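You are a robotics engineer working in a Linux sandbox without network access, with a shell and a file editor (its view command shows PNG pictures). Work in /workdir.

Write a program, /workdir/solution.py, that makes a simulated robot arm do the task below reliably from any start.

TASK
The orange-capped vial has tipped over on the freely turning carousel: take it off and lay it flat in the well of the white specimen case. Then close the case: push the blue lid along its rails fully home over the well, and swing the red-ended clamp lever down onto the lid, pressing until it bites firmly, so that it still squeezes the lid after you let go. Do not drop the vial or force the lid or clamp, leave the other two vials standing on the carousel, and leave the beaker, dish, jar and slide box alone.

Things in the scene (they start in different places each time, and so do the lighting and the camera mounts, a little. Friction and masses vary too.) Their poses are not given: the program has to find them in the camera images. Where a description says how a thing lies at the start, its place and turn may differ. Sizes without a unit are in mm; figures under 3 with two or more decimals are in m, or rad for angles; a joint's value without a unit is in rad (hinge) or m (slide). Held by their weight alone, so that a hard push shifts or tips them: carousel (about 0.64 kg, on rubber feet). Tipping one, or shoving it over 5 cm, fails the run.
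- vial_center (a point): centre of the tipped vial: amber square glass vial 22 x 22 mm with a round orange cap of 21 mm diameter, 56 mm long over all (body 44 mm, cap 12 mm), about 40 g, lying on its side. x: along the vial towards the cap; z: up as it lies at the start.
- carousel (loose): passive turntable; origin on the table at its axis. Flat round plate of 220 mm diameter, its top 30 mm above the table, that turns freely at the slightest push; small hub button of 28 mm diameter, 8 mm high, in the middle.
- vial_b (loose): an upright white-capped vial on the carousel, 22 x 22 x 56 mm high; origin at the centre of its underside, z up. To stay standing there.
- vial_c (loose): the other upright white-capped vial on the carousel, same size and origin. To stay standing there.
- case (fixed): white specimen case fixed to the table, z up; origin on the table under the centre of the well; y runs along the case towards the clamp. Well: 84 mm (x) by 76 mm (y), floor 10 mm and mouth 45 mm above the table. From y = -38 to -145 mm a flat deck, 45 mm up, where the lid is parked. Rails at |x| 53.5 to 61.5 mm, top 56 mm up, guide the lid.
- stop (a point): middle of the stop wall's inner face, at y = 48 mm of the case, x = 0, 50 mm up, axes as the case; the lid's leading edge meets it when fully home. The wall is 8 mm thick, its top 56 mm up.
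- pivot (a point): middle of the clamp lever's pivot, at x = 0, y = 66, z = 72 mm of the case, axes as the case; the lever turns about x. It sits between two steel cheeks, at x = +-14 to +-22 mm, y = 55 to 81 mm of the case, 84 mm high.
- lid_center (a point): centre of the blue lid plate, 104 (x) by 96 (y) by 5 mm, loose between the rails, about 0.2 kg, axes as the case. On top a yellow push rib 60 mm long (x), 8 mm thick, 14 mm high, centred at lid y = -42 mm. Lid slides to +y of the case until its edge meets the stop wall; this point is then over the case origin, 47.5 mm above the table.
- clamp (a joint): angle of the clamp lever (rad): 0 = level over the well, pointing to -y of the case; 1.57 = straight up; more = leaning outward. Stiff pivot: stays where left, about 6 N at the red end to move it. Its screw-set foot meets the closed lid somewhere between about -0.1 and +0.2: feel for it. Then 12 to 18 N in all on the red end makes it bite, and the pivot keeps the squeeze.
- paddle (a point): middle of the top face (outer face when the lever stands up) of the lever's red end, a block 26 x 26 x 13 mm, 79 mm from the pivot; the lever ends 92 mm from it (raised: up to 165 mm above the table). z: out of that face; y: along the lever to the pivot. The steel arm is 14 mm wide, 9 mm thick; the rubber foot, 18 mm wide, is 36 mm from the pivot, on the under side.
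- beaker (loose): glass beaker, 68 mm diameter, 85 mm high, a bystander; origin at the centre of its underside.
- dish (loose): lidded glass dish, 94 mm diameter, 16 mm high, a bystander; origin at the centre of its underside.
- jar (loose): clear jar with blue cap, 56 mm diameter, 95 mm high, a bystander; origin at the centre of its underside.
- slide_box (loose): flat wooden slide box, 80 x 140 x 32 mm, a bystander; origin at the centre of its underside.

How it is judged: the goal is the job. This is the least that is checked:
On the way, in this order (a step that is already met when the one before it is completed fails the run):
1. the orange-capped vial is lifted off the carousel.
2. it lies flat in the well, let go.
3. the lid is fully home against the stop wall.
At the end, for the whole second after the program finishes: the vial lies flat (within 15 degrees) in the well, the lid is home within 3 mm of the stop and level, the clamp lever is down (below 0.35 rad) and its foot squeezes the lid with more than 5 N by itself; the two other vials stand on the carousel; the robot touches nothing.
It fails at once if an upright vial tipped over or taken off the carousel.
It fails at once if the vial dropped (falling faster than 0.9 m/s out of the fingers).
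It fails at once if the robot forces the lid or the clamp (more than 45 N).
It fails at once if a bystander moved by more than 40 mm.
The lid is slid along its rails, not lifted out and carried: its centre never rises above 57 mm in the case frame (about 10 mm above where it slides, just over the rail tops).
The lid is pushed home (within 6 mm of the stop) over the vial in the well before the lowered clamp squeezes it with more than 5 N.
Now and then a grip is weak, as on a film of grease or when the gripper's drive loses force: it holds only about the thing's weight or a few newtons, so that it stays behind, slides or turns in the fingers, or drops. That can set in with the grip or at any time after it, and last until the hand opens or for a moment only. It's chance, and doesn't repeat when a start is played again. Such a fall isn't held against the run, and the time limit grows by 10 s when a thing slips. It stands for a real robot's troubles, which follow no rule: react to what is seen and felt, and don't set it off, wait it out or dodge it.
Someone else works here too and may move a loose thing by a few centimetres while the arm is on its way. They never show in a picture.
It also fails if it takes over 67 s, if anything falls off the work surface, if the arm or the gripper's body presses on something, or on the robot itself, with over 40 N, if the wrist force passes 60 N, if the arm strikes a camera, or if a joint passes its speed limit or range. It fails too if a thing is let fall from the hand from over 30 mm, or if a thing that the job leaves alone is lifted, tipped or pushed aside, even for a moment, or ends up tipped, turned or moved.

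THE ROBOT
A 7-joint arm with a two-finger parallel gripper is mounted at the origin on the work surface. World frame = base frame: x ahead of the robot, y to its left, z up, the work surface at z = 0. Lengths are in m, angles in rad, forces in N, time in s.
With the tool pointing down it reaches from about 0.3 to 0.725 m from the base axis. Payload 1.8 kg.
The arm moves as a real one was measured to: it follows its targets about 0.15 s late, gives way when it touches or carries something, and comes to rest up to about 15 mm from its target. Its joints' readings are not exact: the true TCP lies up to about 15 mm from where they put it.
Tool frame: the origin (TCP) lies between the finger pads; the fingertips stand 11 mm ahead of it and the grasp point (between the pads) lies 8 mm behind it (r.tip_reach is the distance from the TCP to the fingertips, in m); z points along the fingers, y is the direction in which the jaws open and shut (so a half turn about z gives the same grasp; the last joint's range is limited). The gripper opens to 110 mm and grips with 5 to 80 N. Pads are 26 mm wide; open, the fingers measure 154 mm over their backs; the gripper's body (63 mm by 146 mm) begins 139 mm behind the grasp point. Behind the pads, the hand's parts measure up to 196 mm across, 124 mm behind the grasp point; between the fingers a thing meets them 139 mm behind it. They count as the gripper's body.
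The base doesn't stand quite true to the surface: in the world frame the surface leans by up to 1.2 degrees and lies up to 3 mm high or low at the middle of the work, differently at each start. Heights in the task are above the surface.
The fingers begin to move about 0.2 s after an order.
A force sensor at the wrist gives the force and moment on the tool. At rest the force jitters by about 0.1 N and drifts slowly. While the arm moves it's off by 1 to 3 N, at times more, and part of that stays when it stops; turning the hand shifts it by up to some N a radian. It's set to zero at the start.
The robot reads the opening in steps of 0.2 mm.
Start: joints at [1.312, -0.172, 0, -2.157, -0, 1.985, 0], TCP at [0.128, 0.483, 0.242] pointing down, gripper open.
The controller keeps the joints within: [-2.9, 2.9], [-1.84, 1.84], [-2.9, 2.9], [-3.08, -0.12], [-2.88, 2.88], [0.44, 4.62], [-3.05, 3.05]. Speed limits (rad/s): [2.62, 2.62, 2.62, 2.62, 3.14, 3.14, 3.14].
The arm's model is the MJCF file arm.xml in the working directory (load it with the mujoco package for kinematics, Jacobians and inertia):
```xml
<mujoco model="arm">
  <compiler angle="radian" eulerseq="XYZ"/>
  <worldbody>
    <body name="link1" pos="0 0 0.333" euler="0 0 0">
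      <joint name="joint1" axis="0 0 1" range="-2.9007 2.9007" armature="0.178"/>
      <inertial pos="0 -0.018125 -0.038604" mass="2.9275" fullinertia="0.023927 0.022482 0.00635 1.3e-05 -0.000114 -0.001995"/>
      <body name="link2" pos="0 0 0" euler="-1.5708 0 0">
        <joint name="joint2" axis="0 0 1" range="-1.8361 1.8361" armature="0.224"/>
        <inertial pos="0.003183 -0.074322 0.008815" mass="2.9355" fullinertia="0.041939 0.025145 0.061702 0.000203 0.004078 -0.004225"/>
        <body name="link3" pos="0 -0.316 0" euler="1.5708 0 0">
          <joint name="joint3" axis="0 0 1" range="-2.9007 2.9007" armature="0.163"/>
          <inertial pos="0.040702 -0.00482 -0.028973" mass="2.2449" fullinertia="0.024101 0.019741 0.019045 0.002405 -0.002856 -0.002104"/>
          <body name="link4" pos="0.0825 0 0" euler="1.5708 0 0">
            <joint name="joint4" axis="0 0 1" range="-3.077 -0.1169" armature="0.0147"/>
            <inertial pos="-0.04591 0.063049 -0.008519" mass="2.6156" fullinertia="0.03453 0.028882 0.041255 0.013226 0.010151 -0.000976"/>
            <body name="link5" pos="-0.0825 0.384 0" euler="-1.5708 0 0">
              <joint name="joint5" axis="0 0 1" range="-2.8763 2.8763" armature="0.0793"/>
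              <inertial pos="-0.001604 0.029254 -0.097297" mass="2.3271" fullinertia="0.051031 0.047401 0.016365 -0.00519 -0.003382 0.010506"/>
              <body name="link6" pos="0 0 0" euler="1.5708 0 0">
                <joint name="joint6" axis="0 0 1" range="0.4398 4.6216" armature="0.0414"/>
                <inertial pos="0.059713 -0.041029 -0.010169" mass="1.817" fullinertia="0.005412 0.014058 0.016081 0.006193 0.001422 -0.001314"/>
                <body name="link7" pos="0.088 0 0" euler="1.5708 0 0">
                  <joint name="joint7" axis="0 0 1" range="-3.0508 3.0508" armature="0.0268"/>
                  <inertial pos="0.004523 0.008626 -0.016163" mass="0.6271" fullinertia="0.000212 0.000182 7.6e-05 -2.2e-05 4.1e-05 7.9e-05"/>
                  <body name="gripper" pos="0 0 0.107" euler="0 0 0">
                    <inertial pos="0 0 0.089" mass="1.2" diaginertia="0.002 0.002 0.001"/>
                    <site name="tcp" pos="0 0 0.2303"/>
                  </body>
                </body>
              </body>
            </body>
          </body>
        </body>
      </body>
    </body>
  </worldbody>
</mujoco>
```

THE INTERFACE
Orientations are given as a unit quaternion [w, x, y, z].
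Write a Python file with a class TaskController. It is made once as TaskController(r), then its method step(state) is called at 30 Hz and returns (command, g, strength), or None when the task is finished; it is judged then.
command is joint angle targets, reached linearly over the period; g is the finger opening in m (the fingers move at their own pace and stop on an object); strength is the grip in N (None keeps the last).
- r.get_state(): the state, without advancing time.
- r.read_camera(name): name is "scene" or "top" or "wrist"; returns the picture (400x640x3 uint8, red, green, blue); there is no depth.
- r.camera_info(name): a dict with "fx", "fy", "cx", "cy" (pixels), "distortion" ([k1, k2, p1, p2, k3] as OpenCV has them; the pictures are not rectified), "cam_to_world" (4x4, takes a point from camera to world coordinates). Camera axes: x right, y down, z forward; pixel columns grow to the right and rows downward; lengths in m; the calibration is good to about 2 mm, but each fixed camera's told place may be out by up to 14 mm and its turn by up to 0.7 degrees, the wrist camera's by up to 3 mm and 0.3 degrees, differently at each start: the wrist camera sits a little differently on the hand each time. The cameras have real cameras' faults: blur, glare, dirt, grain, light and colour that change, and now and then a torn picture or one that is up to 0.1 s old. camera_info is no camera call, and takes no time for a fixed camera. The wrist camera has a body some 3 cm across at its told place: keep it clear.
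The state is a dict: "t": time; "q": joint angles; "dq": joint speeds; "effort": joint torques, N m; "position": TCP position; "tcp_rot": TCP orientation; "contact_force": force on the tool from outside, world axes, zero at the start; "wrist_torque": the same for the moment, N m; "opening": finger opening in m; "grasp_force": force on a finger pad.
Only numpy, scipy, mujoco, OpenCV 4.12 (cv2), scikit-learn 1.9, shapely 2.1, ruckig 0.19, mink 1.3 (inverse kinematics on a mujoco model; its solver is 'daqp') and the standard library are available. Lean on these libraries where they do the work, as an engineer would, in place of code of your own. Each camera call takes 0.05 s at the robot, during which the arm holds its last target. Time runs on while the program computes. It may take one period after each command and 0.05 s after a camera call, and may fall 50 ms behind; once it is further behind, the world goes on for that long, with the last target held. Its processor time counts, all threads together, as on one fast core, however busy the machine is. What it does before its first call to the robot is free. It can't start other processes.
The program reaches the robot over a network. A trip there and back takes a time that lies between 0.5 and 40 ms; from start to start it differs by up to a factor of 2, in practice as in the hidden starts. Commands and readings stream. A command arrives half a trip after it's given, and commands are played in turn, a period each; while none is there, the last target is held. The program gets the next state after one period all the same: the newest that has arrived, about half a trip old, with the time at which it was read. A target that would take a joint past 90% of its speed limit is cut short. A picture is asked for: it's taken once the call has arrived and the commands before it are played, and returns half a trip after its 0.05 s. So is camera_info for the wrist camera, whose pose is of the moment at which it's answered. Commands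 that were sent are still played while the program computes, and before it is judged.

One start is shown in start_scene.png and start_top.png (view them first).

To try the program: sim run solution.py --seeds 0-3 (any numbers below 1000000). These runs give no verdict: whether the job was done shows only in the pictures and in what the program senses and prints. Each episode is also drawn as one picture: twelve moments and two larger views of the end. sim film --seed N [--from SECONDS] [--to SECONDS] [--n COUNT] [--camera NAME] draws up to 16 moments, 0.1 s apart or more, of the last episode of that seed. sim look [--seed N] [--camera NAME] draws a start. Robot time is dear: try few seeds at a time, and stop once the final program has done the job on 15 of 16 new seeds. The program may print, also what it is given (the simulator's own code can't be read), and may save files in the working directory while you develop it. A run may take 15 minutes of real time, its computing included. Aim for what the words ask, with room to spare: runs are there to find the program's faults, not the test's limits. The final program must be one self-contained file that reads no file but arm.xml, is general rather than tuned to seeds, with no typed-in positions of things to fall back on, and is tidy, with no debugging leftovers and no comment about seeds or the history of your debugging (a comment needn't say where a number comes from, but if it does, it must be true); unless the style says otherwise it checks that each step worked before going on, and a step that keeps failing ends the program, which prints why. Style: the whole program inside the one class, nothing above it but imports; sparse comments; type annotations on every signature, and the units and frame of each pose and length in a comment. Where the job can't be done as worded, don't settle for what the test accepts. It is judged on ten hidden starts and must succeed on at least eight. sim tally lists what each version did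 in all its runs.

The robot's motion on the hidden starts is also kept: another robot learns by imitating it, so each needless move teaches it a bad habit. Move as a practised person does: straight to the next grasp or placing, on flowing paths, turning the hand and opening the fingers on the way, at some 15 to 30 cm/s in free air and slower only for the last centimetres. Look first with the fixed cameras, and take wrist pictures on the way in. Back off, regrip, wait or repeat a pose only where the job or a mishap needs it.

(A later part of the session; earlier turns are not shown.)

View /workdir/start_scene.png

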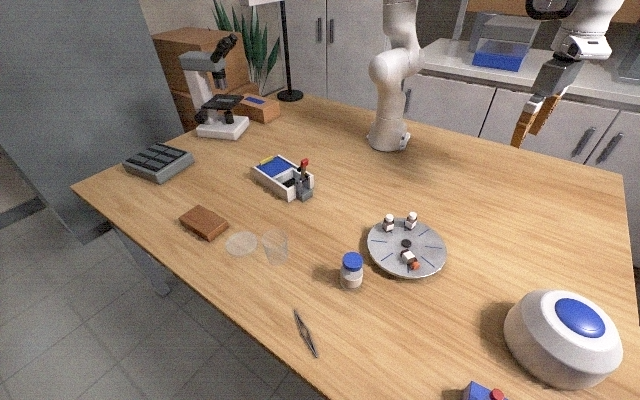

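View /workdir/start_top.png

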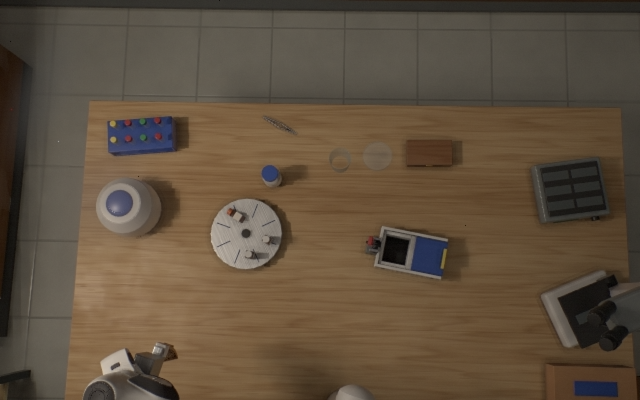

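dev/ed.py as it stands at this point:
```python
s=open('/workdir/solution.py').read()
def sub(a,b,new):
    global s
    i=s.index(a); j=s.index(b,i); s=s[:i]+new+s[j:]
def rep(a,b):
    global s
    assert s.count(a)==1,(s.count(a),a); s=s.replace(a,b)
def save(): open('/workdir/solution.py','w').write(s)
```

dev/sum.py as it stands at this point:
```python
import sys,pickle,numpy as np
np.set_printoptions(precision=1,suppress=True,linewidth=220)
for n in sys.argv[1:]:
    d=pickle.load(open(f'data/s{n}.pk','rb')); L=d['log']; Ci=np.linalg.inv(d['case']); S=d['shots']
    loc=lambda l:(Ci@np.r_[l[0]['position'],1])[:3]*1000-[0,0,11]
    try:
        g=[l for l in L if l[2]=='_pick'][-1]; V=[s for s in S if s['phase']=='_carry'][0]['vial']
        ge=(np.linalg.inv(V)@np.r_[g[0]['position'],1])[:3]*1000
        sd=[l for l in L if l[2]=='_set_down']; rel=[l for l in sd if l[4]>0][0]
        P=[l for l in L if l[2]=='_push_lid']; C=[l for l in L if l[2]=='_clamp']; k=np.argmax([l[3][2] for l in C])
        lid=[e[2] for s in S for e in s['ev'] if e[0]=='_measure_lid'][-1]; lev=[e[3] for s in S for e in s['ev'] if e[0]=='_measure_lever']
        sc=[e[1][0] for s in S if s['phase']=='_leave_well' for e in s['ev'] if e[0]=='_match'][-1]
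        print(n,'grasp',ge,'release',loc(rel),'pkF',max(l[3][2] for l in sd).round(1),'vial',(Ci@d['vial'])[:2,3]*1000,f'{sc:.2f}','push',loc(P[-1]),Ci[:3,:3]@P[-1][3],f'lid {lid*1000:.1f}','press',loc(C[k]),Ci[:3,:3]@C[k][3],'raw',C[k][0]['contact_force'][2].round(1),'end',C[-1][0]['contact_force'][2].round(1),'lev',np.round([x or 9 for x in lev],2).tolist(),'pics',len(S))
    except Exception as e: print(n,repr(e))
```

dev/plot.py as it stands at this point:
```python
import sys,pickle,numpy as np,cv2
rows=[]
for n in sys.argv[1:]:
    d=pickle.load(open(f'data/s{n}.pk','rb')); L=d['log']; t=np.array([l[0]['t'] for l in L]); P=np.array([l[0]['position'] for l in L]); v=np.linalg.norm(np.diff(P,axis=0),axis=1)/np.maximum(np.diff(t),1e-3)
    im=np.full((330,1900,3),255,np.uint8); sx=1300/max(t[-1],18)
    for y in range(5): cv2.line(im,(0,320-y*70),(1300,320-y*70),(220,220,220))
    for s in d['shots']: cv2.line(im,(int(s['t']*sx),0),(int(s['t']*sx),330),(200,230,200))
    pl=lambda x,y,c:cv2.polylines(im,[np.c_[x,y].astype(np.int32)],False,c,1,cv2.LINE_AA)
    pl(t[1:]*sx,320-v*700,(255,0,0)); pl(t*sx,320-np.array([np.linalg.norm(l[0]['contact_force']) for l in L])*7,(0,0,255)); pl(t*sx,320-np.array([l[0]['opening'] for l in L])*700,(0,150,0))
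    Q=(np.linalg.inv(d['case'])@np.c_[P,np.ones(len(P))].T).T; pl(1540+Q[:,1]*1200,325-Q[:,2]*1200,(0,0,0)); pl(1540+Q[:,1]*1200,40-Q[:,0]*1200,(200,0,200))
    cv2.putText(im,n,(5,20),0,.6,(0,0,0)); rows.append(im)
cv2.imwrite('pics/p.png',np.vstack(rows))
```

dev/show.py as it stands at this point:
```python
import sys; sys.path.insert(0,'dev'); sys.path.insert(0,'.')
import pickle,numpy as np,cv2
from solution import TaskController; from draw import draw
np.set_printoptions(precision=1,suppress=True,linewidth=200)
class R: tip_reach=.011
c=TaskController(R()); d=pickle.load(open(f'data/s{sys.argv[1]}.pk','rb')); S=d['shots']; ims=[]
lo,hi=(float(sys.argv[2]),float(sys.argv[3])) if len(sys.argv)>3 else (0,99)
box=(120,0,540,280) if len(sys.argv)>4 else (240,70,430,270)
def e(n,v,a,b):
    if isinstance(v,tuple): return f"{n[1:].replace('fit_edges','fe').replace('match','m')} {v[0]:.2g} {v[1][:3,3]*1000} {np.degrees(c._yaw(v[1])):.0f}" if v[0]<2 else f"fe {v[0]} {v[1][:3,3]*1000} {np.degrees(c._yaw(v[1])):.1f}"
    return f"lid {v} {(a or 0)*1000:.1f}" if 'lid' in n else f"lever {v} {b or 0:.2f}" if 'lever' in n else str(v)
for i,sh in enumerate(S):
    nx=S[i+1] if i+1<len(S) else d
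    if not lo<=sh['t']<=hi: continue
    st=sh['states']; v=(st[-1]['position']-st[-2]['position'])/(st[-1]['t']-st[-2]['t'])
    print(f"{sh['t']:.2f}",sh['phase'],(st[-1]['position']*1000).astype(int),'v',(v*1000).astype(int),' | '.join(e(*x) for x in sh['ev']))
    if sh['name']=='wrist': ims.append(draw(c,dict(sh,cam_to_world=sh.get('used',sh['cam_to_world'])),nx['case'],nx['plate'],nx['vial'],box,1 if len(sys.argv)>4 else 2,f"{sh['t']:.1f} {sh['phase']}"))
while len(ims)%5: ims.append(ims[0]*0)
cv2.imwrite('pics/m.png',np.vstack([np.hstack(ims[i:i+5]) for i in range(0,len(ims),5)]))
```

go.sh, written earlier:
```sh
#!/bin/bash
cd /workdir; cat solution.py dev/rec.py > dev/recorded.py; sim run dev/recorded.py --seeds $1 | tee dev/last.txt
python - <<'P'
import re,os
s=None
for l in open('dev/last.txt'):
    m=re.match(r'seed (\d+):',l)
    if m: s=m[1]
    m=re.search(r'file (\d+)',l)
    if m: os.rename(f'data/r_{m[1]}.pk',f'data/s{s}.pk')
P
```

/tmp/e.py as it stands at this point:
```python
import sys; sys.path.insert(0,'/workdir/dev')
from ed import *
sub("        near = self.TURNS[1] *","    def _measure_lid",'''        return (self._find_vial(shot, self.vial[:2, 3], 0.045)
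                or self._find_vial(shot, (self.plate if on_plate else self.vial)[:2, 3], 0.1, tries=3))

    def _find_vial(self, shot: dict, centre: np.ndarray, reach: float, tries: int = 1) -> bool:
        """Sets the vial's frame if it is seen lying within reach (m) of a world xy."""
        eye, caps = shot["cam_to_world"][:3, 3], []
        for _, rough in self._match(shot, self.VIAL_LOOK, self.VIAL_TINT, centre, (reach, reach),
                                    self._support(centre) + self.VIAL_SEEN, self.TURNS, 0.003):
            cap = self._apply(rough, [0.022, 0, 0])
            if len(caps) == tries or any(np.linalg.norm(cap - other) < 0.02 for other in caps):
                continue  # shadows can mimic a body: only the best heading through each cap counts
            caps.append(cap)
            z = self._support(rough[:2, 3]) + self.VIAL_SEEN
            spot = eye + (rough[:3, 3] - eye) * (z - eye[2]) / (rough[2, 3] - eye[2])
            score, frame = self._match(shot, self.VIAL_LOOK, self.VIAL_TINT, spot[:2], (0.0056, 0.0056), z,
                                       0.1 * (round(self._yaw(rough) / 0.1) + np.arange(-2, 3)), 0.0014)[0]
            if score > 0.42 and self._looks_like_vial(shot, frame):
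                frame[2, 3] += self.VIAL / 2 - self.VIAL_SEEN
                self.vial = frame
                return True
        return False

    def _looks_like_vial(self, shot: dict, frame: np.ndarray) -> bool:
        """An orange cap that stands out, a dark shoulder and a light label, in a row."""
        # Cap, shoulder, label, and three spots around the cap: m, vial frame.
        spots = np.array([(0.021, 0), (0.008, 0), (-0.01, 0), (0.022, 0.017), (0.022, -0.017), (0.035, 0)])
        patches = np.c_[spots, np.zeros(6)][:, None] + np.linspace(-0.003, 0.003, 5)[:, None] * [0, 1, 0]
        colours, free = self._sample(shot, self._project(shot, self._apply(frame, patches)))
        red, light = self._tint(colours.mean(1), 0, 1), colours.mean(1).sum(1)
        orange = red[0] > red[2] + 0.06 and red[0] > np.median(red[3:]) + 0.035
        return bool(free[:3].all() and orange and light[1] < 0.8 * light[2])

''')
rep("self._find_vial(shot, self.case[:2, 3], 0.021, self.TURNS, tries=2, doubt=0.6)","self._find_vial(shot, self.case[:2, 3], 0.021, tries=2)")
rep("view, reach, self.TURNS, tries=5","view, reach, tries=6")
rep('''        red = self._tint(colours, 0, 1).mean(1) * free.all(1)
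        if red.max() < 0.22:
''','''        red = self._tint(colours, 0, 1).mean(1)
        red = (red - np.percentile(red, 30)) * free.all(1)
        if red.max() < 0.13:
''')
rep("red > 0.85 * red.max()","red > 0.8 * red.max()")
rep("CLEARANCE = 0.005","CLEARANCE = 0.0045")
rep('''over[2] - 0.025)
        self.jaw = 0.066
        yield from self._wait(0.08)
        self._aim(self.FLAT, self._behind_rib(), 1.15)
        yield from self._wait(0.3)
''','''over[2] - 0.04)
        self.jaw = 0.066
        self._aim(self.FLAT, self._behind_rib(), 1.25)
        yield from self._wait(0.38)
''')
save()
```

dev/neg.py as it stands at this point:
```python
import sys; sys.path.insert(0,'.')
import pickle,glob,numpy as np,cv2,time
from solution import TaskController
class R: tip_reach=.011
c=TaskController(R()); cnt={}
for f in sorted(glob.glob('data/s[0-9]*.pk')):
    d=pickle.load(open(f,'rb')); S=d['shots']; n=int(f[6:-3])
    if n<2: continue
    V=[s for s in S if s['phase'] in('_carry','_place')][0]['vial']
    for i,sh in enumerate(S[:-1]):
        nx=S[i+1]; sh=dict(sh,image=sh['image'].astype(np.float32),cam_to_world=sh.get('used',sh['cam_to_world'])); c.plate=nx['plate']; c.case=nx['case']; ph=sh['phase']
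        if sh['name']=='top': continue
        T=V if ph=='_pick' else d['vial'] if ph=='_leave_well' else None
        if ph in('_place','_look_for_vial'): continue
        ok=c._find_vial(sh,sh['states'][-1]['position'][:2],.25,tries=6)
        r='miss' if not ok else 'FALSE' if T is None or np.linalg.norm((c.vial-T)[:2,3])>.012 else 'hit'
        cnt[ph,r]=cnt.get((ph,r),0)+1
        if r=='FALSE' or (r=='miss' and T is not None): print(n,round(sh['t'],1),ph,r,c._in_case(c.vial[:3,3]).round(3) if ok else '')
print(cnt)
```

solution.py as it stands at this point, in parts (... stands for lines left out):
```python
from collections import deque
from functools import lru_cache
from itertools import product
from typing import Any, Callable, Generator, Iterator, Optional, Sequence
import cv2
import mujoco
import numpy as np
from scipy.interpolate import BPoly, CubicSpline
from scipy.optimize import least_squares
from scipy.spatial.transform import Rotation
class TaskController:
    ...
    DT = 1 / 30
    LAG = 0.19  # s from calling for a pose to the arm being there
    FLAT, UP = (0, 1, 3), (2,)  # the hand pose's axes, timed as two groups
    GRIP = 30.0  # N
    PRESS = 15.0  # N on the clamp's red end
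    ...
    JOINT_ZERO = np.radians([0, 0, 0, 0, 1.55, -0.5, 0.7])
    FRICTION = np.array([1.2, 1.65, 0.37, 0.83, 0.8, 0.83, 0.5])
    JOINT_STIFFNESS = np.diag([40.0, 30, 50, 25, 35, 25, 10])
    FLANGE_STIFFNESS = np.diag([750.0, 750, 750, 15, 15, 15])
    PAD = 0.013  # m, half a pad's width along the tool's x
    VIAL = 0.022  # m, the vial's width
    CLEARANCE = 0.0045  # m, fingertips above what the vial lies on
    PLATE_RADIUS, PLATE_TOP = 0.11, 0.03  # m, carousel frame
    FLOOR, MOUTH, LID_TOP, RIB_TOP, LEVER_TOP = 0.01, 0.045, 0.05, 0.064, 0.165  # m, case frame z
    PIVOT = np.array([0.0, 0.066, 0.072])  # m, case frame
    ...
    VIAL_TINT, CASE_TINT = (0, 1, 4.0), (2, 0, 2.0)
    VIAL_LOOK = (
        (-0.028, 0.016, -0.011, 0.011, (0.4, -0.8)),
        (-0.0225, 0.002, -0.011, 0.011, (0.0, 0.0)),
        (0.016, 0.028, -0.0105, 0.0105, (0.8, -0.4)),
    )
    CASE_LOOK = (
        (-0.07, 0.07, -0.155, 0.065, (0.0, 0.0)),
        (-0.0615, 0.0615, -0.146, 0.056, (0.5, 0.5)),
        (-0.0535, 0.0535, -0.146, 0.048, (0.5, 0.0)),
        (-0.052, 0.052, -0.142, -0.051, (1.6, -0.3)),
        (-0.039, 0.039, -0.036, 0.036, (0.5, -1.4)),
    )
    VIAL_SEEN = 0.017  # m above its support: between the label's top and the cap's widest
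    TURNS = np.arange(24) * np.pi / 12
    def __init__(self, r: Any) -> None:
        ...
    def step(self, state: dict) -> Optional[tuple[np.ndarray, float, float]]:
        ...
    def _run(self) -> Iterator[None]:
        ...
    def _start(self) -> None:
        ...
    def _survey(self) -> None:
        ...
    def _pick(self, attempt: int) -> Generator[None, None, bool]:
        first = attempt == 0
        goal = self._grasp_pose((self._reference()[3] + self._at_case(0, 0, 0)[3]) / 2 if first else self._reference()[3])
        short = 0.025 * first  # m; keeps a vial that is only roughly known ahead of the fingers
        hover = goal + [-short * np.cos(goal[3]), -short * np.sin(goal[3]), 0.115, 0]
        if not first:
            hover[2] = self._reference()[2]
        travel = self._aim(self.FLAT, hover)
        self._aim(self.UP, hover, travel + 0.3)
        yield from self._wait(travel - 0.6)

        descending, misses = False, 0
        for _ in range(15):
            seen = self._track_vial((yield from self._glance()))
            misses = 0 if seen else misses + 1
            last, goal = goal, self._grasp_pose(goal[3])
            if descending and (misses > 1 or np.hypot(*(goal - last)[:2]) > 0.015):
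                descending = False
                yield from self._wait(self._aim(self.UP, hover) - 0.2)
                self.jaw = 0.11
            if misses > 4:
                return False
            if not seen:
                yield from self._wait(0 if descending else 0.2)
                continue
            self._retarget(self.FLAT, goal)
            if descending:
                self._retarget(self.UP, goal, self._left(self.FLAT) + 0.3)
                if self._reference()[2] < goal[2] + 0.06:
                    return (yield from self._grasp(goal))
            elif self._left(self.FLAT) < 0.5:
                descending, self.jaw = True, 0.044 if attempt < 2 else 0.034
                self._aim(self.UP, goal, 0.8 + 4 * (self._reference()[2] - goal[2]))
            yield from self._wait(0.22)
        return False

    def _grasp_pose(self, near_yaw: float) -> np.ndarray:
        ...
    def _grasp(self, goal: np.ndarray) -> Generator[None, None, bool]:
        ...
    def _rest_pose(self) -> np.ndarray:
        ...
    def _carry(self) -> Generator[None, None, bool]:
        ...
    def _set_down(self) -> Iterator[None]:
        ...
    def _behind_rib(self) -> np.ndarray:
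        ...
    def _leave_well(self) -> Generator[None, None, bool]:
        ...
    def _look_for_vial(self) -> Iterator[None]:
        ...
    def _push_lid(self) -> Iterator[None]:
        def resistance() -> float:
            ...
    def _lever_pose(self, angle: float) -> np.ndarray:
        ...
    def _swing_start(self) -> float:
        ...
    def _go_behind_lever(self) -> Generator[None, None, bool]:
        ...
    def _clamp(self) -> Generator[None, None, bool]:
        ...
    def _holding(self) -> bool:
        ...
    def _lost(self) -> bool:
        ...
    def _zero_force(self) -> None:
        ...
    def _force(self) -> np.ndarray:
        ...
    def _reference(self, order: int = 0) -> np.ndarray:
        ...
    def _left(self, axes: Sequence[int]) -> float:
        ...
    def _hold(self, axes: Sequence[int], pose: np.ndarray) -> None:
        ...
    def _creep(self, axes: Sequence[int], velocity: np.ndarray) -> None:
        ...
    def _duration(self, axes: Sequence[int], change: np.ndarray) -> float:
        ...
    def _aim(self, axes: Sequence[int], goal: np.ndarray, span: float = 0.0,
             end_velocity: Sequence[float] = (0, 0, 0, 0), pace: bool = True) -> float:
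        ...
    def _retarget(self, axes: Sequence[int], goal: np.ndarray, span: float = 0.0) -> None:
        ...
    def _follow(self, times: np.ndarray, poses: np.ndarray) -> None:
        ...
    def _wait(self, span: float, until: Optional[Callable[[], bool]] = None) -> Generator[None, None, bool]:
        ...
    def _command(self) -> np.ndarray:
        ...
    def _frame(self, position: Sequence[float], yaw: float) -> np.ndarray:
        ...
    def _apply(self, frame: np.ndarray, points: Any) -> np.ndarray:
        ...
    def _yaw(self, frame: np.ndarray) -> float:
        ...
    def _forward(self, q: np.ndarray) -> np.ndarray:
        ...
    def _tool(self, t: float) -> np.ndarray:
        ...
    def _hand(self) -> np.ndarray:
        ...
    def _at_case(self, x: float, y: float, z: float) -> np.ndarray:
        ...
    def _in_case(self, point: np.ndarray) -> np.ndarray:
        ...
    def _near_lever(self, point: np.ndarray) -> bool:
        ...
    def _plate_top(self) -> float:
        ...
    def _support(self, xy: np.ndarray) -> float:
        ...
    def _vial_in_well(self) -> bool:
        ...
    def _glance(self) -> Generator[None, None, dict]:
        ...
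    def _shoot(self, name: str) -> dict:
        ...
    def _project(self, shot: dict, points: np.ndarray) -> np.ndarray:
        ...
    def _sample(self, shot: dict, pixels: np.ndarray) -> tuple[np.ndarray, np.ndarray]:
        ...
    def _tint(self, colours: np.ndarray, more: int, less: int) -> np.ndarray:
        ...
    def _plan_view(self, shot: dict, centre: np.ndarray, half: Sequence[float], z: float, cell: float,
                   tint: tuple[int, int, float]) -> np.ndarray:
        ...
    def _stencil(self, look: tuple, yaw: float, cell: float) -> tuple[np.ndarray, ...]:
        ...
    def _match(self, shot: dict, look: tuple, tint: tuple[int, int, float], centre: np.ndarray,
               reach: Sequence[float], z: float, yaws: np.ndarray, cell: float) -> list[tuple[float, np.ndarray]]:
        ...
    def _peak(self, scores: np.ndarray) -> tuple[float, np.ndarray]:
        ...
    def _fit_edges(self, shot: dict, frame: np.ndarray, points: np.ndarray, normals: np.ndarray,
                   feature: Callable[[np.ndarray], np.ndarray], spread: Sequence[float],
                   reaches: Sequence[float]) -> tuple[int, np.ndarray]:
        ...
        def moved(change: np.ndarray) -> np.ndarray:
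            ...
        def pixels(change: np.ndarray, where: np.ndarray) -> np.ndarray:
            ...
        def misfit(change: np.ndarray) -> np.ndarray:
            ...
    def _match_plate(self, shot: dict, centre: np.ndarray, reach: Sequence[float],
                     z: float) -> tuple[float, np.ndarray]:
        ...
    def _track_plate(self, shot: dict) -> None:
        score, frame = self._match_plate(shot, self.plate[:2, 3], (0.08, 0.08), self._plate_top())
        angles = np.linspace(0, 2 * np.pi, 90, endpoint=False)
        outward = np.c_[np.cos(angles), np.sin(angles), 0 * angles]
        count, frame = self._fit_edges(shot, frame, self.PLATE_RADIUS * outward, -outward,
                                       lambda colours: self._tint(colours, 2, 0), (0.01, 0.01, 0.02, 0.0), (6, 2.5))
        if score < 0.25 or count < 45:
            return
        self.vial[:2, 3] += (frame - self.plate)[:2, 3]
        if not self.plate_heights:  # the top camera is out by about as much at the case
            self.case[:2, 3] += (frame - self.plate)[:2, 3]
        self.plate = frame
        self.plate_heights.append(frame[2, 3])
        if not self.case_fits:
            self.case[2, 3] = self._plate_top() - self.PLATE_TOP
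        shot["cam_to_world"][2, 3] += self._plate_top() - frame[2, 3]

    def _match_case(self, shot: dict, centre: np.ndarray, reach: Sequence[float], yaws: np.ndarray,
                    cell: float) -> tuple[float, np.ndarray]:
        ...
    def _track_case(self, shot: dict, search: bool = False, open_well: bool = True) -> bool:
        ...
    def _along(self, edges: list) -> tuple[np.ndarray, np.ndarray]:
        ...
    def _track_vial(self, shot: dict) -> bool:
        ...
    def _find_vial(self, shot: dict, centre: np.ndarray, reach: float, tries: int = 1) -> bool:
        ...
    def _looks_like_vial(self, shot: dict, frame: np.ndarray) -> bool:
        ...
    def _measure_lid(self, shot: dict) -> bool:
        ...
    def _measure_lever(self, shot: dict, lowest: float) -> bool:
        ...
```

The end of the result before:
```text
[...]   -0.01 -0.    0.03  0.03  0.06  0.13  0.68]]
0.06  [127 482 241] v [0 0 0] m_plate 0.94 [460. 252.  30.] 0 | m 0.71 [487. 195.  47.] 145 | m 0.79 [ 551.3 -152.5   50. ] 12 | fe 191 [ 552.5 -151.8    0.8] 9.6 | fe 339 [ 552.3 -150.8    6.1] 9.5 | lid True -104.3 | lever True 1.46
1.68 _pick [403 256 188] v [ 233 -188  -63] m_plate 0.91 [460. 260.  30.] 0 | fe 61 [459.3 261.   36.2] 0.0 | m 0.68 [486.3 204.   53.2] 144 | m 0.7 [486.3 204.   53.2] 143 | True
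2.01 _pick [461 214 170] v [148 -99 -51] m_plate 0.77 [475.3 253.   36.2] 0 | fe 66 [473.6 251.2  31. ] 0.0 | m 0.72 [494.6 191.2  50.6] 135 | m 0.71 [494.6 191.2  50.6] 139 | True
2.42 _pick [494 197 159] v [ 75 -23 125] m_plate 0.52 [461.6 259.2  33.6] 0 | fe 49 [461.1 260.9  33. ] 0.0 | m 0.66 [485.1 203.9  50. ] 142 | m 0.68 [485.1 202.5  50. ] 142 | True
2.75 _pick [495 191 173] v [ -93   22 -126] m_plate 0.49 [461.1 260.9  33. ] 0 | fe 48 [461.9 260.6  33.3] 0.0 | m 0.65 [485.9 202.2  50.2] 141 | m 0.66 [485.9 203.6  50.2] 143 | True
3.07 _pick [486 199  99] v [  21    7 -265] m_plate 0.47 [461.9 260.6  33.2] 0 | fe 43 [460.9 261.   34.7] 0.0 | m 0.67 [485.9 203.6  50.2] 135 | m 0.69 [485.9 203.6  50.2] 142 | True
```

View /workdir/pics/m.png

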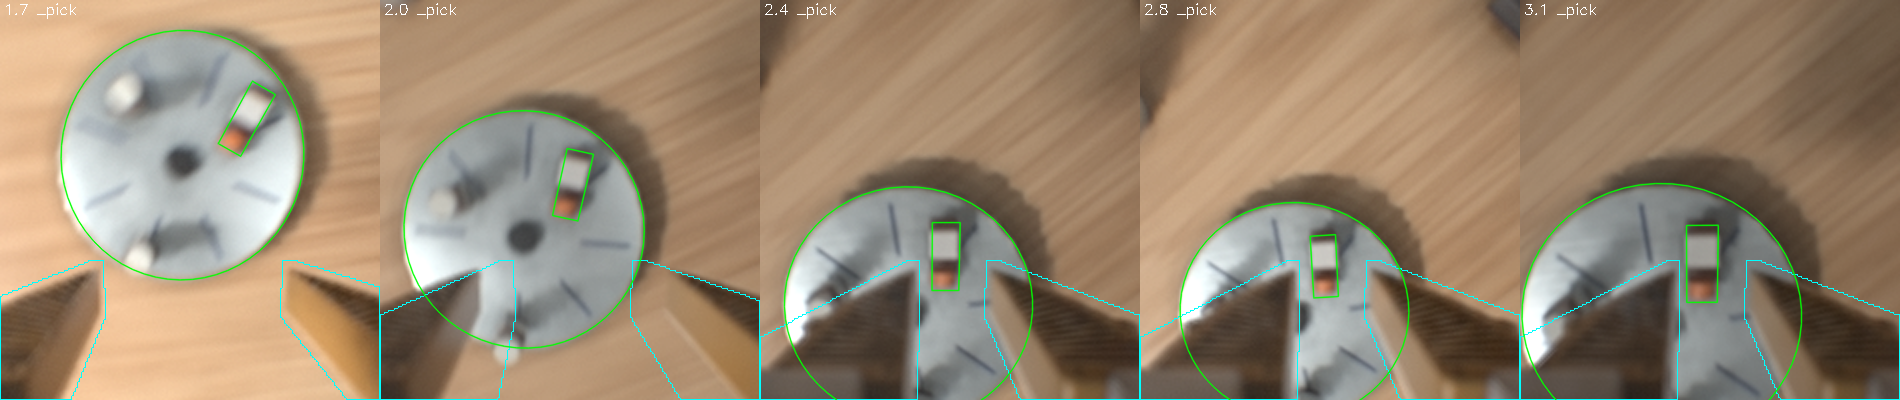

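```bash
cd /workdir; cat > /tmp/e.py <<'E'
import sys; sys.path.insert(0,'/workdir/dev')
from ed import *
rep('''            return
        self.vial[:2, 3] += (frame''','''            return
        if self.plate_heights:  # an old picture shows the plate displaced along the hand's travel
            velocity = shot["velocity"]
            age = np.clip((frame - self.plate)[:3, 3] @ velocity / (velocity @ velocity + 1e-4), 0, 0.11)
            for pose in (frame, shot["cam_to_world"]):
                pose[:3, 3] -= age * velocity * (age > 0.04)
        self.vial[:2, 3] += (frame''')
rep('''            if descending and (misses > 1 or np.hypot(*(goal - last)[:2]) > 0.015):
''','''            moved = np.hypot(*(goal - last)[:2]) > (0.015 if self._reference()[2] < goal[2] + 0.1 else 0.025)
            if descending and (moved or misses > 1):
''')
rep('''            if len(caps) == tries or any(np.linalg.norm(cap - other) < 0.02 for other in caps):
                continue  # shadows can mimic a body: only the best heading through each cap counts
''','''            # Shadows can mimic a body, so only the best heading through each cap counts.
            if len(caps) == tries or any(np.linalg.norm(cap - other) < 0.02 for other in caps):
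                continue
            if self._is_red_end(eye, cap):
                continue
''')
rep('''    def _looks_like_vial(''','''    def _is_red_end(self, eye: np.ndarray, point: np.ndarray) -> bool:
        """Whether the line of sight between two world points meets the raised lever's red end."""
        angles = np.arange(1.4, 2.1, 0.1) if self.lever is None else np.array([self.lever])
        ends = self._apply(self.case, self.PIVOT + 0.079 * np.c_[0 * angles, -np.cos(angles), np.sin(angles)])
        sight = (point - eye) / np.linalg.norm(point - eye)
        return bool(np.linalg.norm(np.cross(ends - eye, sight), axis=1).min() < 0.026)

    def _looks_like_vial(''')
save()
E
python /tmp/e.py; sed -i "s/ph=sh\['phase'\]/ph=sh['phase']; c.lever=S[0]['ev'][-1][3]/" dev/neg.py; python dev/neg.py
cat > dev/drop.py <<'E'

_B2=TaskController
class TaskController(_B2):
    def step(s,st):
        o=super().step(st)
        if not hasattr(s,'when'): s.when=np.random.default_rng().uniform(.3,2.6); s.t0=None
        if s.phase=='_carry' and s.t0 is None: s.t0=st['t']; print('drop at +',round(s.when,2))
        if o is not None and s.t0 is not None and 0<st['t']-s.t0-s.when<.2: return o[0],.028,o[2]
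        return o
E
dev/go.sh 13-16 dev/drop.py
```

```text
2 1.5 _pick miss 
8 2.0 _pick FALSE [-0.     0.338  0.038]
9 1.4 _pick miss 
9 25.1 _clamp FALSE [-0.005  0.019  0.021]
9 25.2 _clamp FALSE [-0.003  0.012  0.021]
{('_pick', 'hit'): 51, ('_carry', 'miss'): 28, ('_leave_well', 'hit'): 8, ('_go_behind_lever', 'miss'): 13, ('_pick', 'miss'): 2, ('_clamp', 'miss'): 2, ('_pick', 'FALSE'): 1, ('_clamp', 'FALSE'): 2}
seed 13: ran (17.14 s, 0.13 s of it while the program computed)
  peaks : {'wrist_N': 15.06, 'joint_speed': 0.54}
    drop at + 2.18
    Done: the vial is in the well, the lid is home and the clamp is pressed down.
    pick 3.4, carry 6.1 FALSE, look_for_vial 6.8, push_lid 9.8, go_behind_lever 11.7, clamp 15.6 file 1799222800810150755
seed 14: ran (24.52 s, 0.18 s of it while the program computed)
  peaks : {'wrist_N': 15.54, 'joint_speed': 0.66}
    drop at + 1.92
    Done: the vial is in the well, the lid is home and the clamp is pressed down.
    pick 3.8, carry 6.2 FALSE, look_for_vial 6.9, pick 10.5, carry 12.5, set_down 13.8, leave_well 14.6, push_lid 16.9, go_behind_lever 18.8, clamp 22.9 file 1799222808929562692
seed 15: ran (22.14 s, 0.21 s of it while the program computed)
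  peaks : {'wrist_N': 14.87, 'joint_speed': 0.6}
    drop at + 0.56
    Done: the vial is in the well, the lid is home and the clamp is pressed down.
    pick 3.3, carry 4.3 FALSE, look_for_vial 5.1, pick 7.4, carry 10.0, set_down 11.3, leave_well 12.2, push_lid 14.5, go_behind_lever 16.4, clamp 20.5 file 1799222806762881833
seed 16: ran (23.19 s, 0.32 s of it while the program computed)
  peaks : {'wrist_N': 15.36, 'joint_speed': 0.55}
    drop at + 0.46
    Done: the vial is in the well, the lid is home and the clamp is pressed down.
    pick 3.2, carry 4.1 FALSE, look_for_vial 4.9, pick 7.0, carry 10.8, set_down 12.1, leave_well 12.9, push_lid 15.3, go_behind_lever 17.2, clamp 21.4 file 1799222808460511977
4 run
```

```bash
cd /workdir; python dev/sum.py 14 15 16; python dev/plot.py 13 14 15 16;  python dev/show.py 13 5 8 | cut -c1-300; cp pics/m.png pics/m0.png; python dev/show.py 14 5 16 | cut -c1-300; python -c "
import cv2,numpy as np; cv2.imwrite('pics/m.png',np.vstack([cv2.imread('pics/m0.png'),cv2.imread('pics/m.png')]))"
```

View /workdir/pics/m.png

View /workdir/pics/p.png

```text
14 grasp [262.6  60.6  26.9] release [ 1.4 -3.4 12.4] pkF 9.9 vial [0.3 1.4] 0.70 push [ -0.3 -57.6  53.7] [-0.2 -5.8 -0.5] lid -2.1 press [ 2.2 -7.3 69. ] [-3.  -4.4 14.5] raw 14.4 end 1.3 lev [1.86, 0.02] pics 22
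15 grasp [-2.   0.9  6.6] release [ 0.5 -1.3 12.8] pkF 5.7 vial [ 3.3 -0.7] 0.70 push [  0.7 -59.   52.8] [-0.7 -5.3  0.8] lid -3.1 press [ 0.7 -2.1 80.3] [-0.2 -3.  14.7] raw 15.1 end 0.2 lev [1.84, 0.02] pics 17
16 grasp [-1.7 -0.2  5.2] release [ 1.   2.5 17.2] pkF 8.3 vial [-0.3  3. ] 0.74 push [  0.2 -57.8  52.9] [ 0.9 -7.  -0.1] lid -1.7 press [ 1.8 -7.8 72.4] [-0.8 -5.  14.5] raw 15.0 end 1.7 lev [1.58, 0.01] pics 17
5.43 _carry [472  65 207] v [ -21 -346   -5] m 0.81 [475.3 -70.8  57.5] -9 | fe 123 [475.4 -78.8  10.5] -8.6 | fe 269 [474.9 -82.5   6.9] -8.5 | lid True -91.9
5.79 _carry [471 -33 206] v [   2 -215    0] fe 141 [475.1 -80.7  10.3] -8.3 | fe 258 [475.2 -80.6   7. ] -8.4 | lid True -93.8
6.16 _carry [477 -81 203] v [ 19 -44 -31] fe 134 [474.9 -81.3  10.6] -8.1 | fe 273 [475.1 -81.9   6.3] -8.3 | lid True -93.0
6.98 _look_for_vial [481 -84 212] v [-32   1 -19] m 0.59 [463.5 -93.8  33.3] -150 | m 0.59 [463.5 -93.8  33.3] -150 | True
5.99 _carry [461 -29 200] v [  -8 -147    0] m 0.76 [455.3 -80.   51.5] 13 | fe 81 [457.3 -75.   25.3] 13.0 | fe 147 [455.9 -80.1   6.1] 13.9 | lid True -99.7
6.36 _carry [458 -71 200] v [ -1 -90   4] fe 120 [451.8 -81.2  10.5] 11.9 | fe 212 [451.5 -82.    3.6] 11.9 | lid True -101.4
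7.12 _look_for_vial [457 -89 203] v [0 0 0] m 0.53 [ 465.2 -149.9   31. ] 17 | m 0.54 [ 467.4 -149.6   71. ] 17 | True
7.88 _pick [ 461 -119  202] v [  9 -97   3] m 0.64 [ 488.4 -158.6   71. ] 95 | m 0.64 [ 489.8 -158.6   71. ] 96 | True
8.21 _pick [ 465 -150  202] v [ 15 -86  -1] m 0.61 [ 489.8 -158.6   71. ] 97 | m 0.63 [ 489.8 -158.6   71. ] 97 | True
8.53 _pick [ 475 -163  202] v [ 37 -19   2] m 0.63 [ 489.8 -158.6   71. ] 96 | m 0.66 [ 489.8 -157.2   71. ] 97 | True
8.86 _pick [ 485 -167  202] v [ 40 -13   0] m 0.62 [ 489.8 -157.2   71. ] 96 | m 0.64 [ 488.4 -157.2   71. ] 94 | True
9.19 _pick [ 490 -166  200] v [-11  13 -15] m 0.61 [ 488.4 -157.2   71. ] 93 | m 0.63 [ 488.4 -158.6   71. ] 93 | True
9.52 _pick [ 487 -165  173] v [  -2   -5 -148] m 0.63 [ 488.4 -158.6   71. ] 92 | m 0.64 [ 488.4 -158.6   71. ] 92 | True
9.84 _pick [ 487 -165  113] v [   0    1 -170] m 0.62 [ 488.4 -158.6   71. ] 92 | m 0.65 [ 488.4 -157.2   71. ] 93 | True
11.27 _carry [ 492 -165   90] v [ 10  -5 129] m 0.31 [452.3 -93.7  51.5] 12 | fe 50 [452.1 -84.6   7.3] 12.4 | fe 74 [451.7 -82.8   3.8] 12.4
11.62 _carry [ 485 -148  163] v [-68 134 199] m 0.39 [452.3 -87.7  51.5] 12 | fe 65 [452.6 -83.3   8.9] 12.1 | fe 103 [452.3 -83.1   3.7] 12.1 | lid True -99.9
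11.99 _carry [454 -89 206] v [-63  79  23] fe 129 [451.  -81.2  10.5] 12.4 | fe 255 [451.2 -81.3   4.1] 12.2 | lid True -101.7
12.35 _carry [454 -90 198] v [ 30  -9 -42] fe 132 [450.9 -81.4  10.1] 12.4 | fe 256 [451.2 -81.5   4.5] 12.3 | lid True -101.4
12.71 _carry [453 -89 159] v [ -21    6 -176] fe 129 [451.3 -81.3  10. ] 12.4 | fe 240 [451.5 -81.4   4.9] 12.2 | lid True -101.5
14.88 _leave_well [ 456 -105  101] v [   0 -114   31] fe 97 [452.3 -83.6   6.1] 11.9 | fe 136 [452.5 -83.6   1.8] 11.7 | m 0.67 [451.5 -81.5  31.2] 102 | m 0.7 [451.5 -80.1  31.2] 103 | True
```

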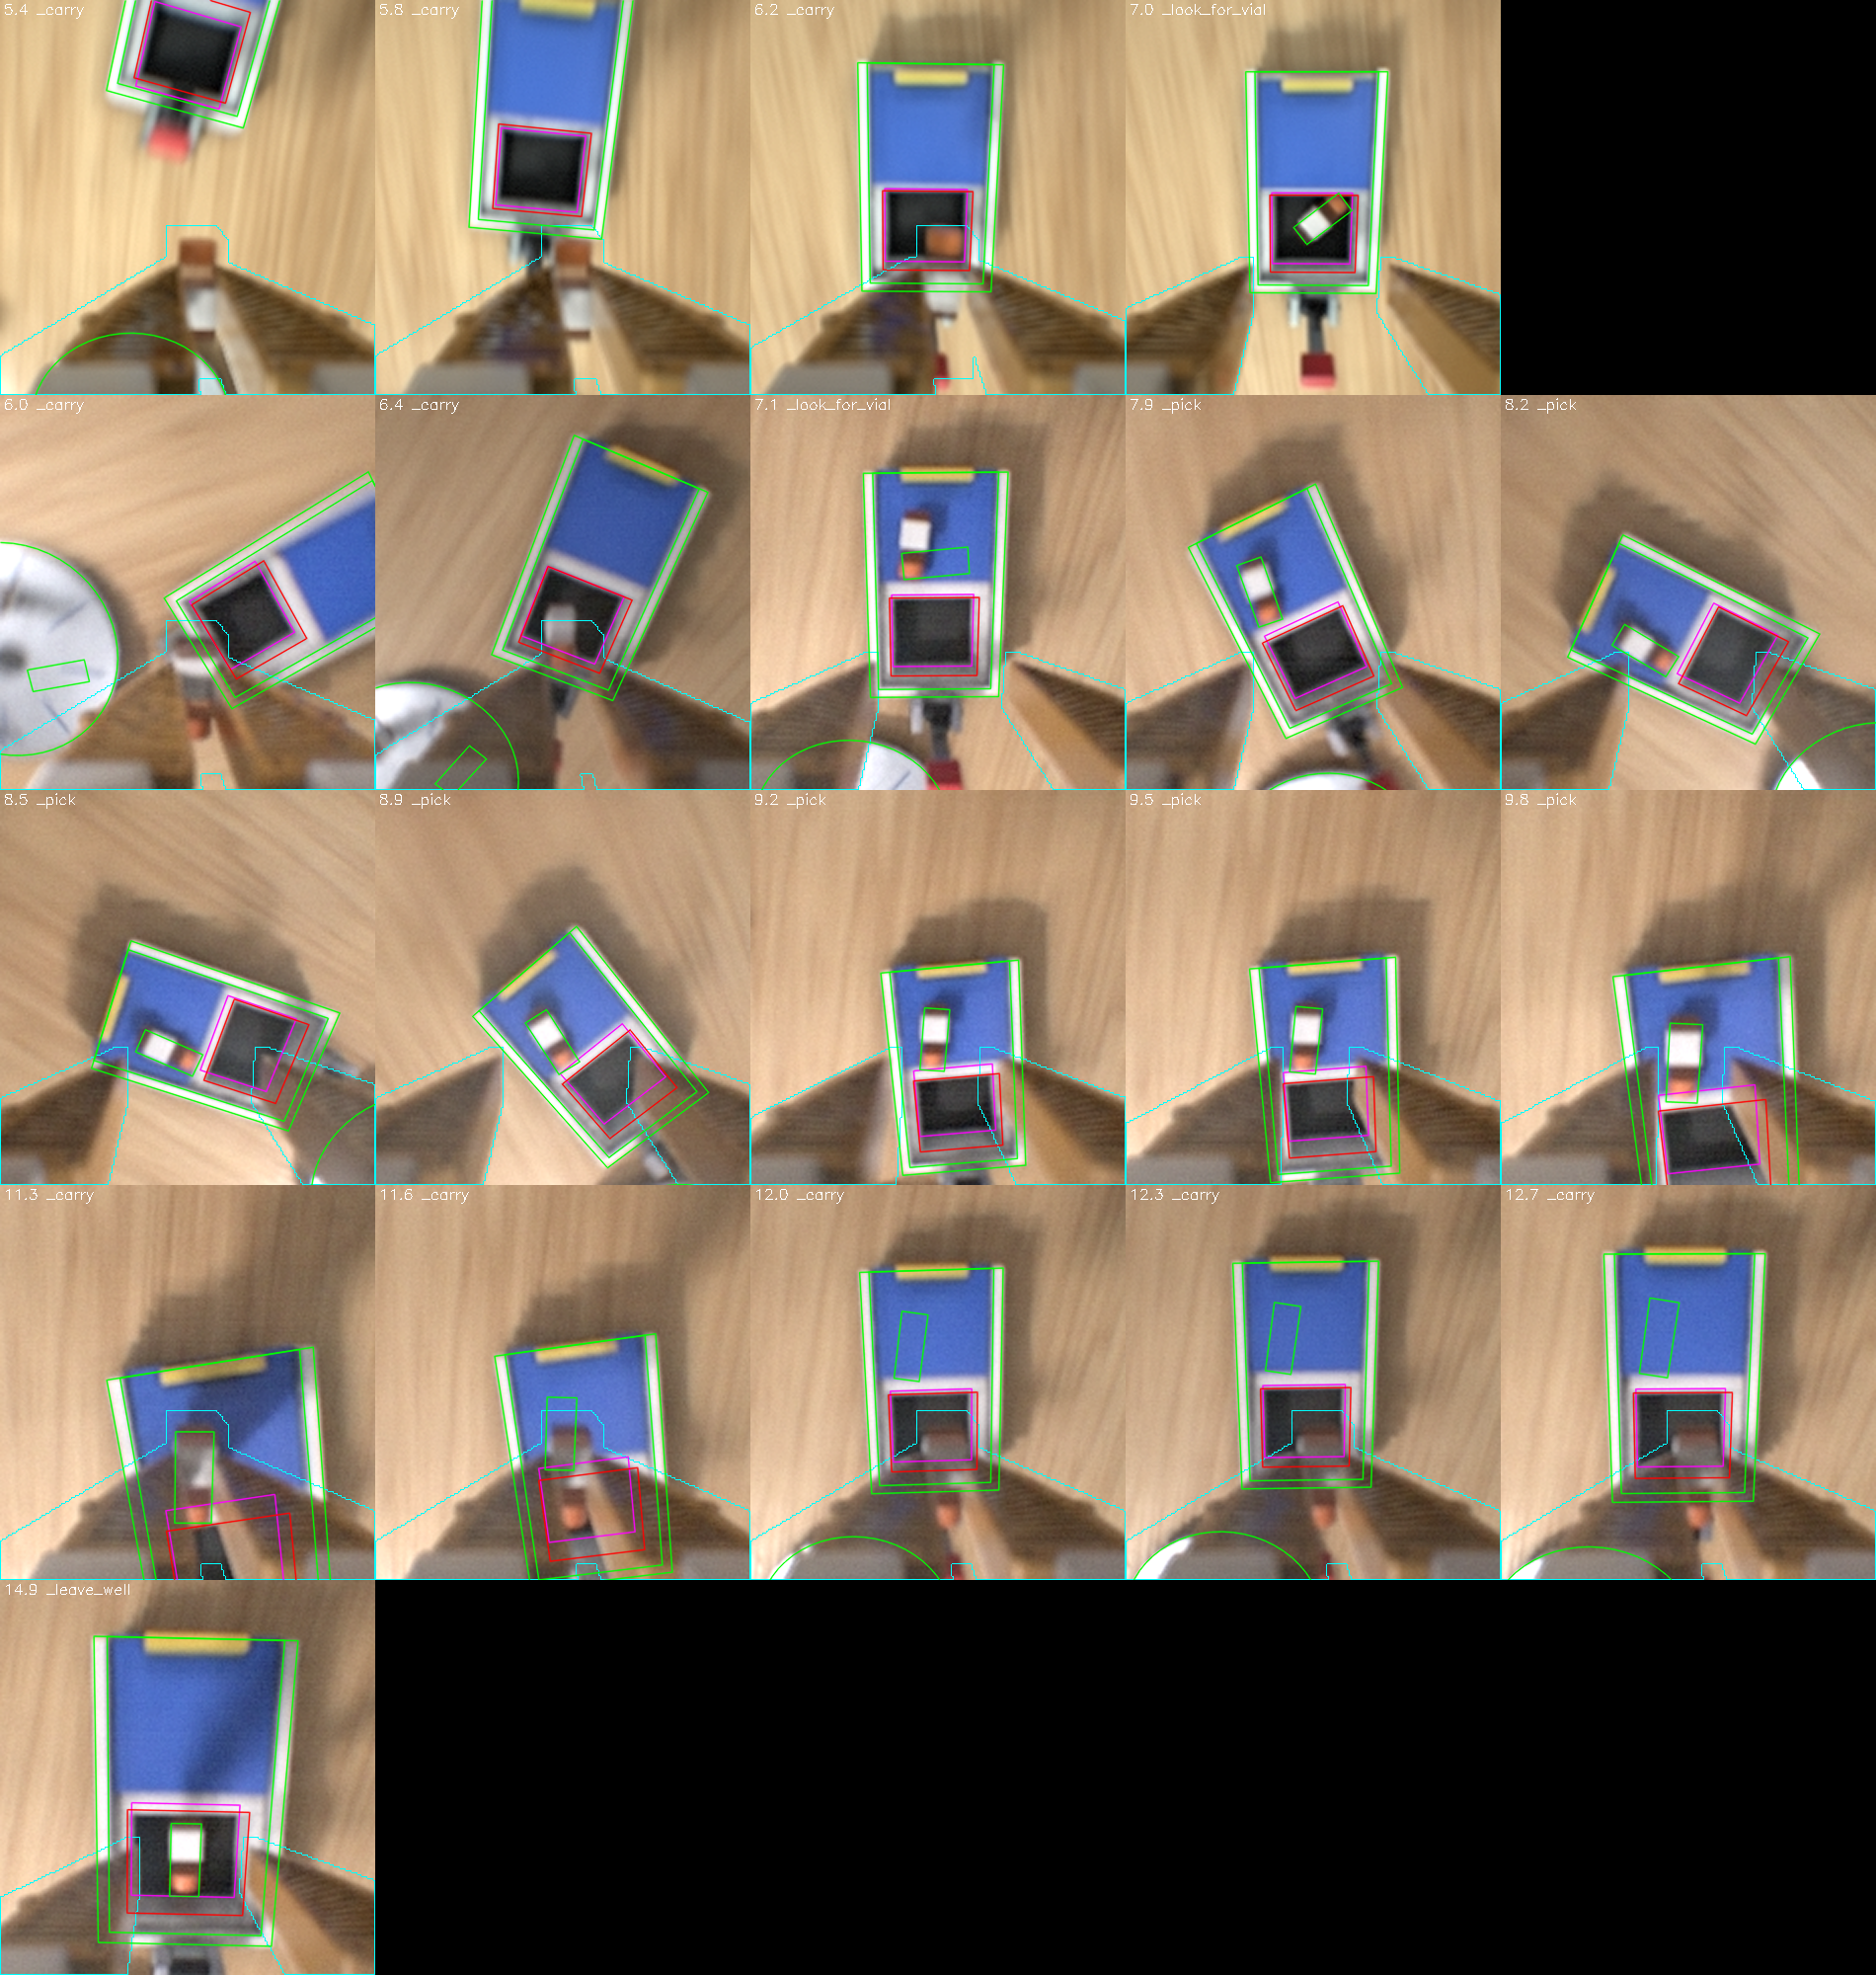

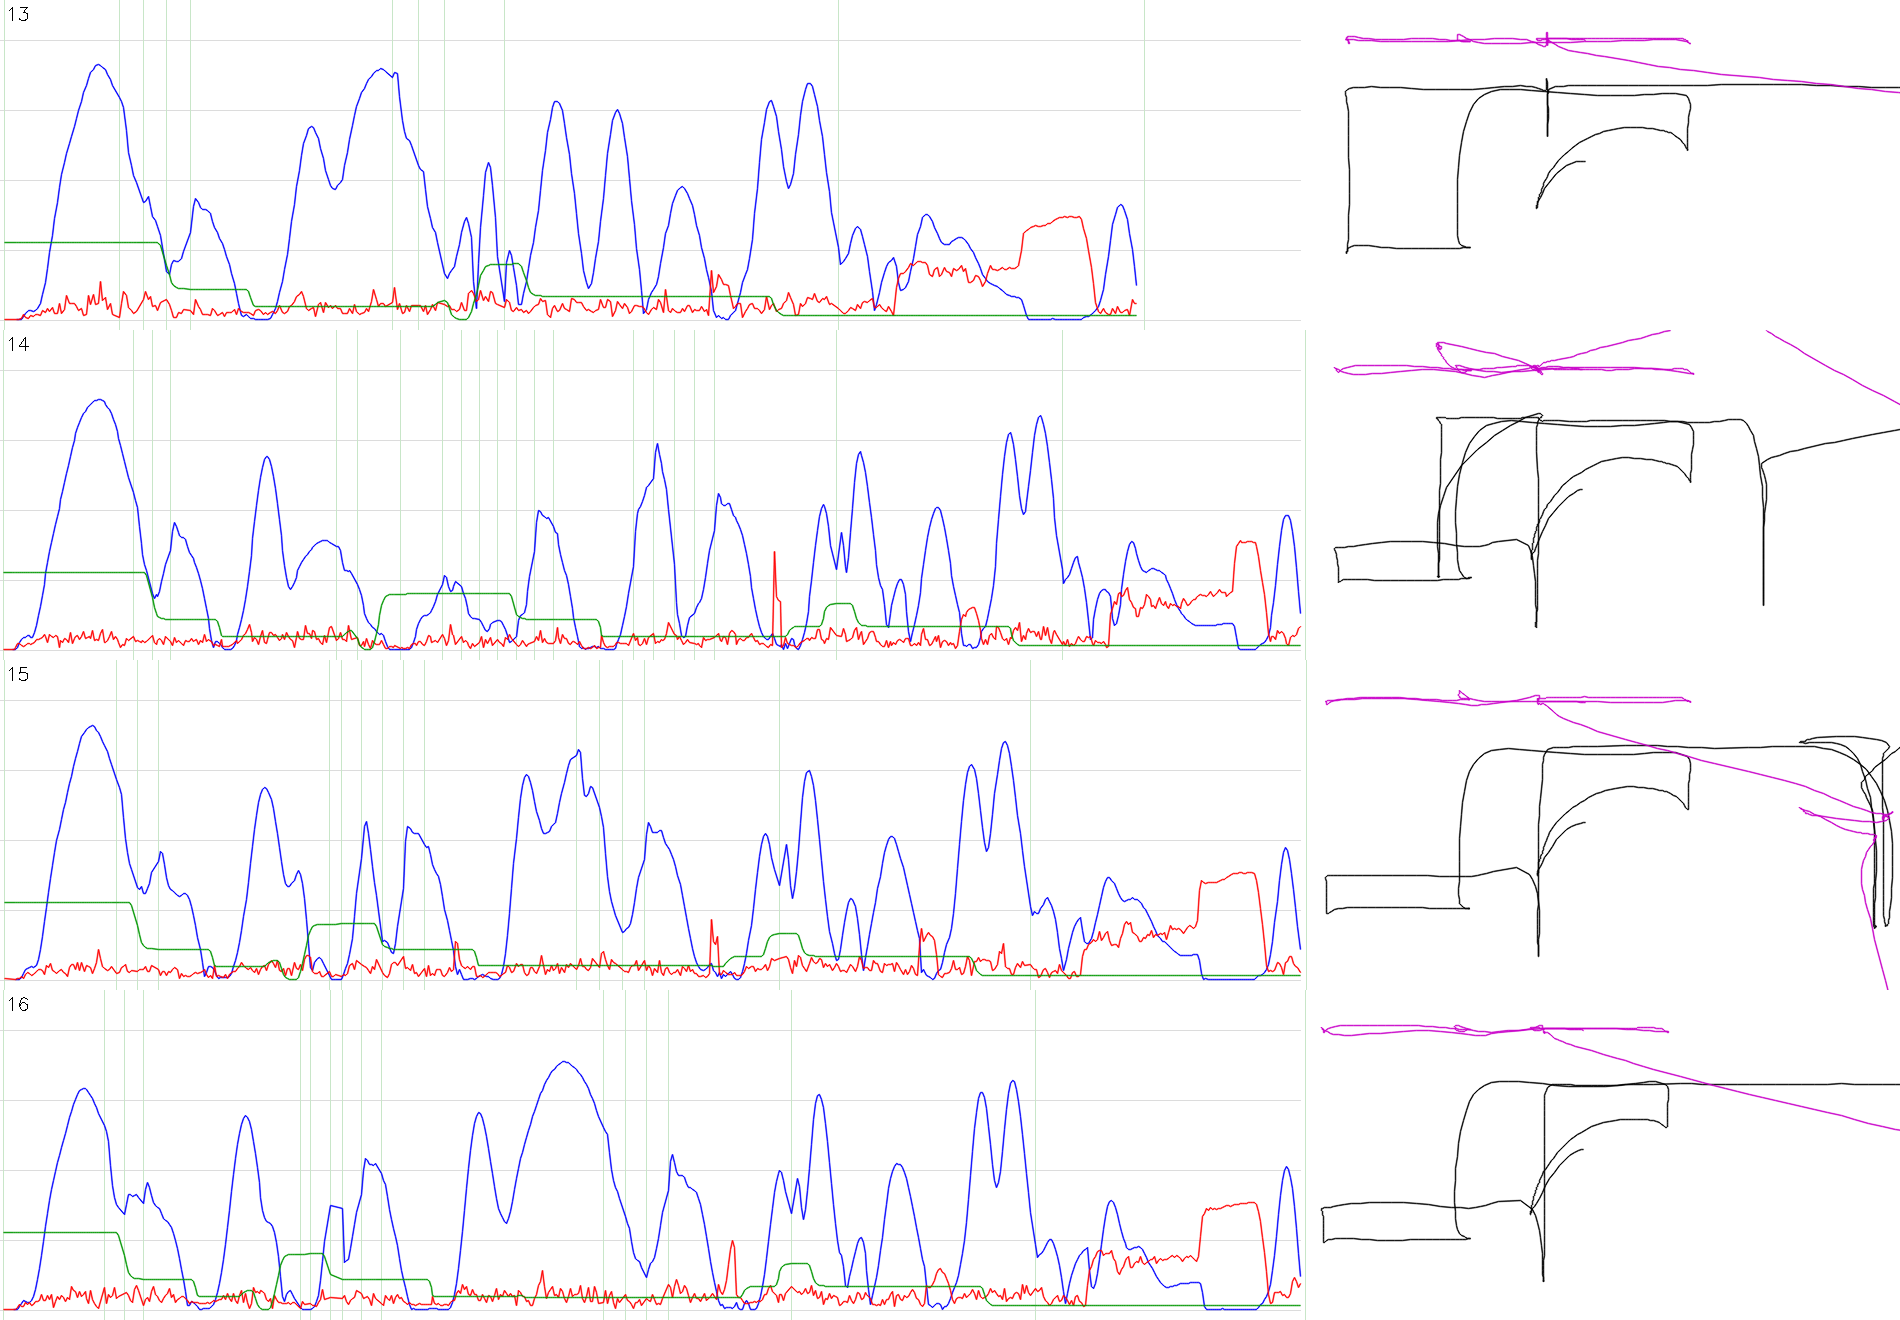

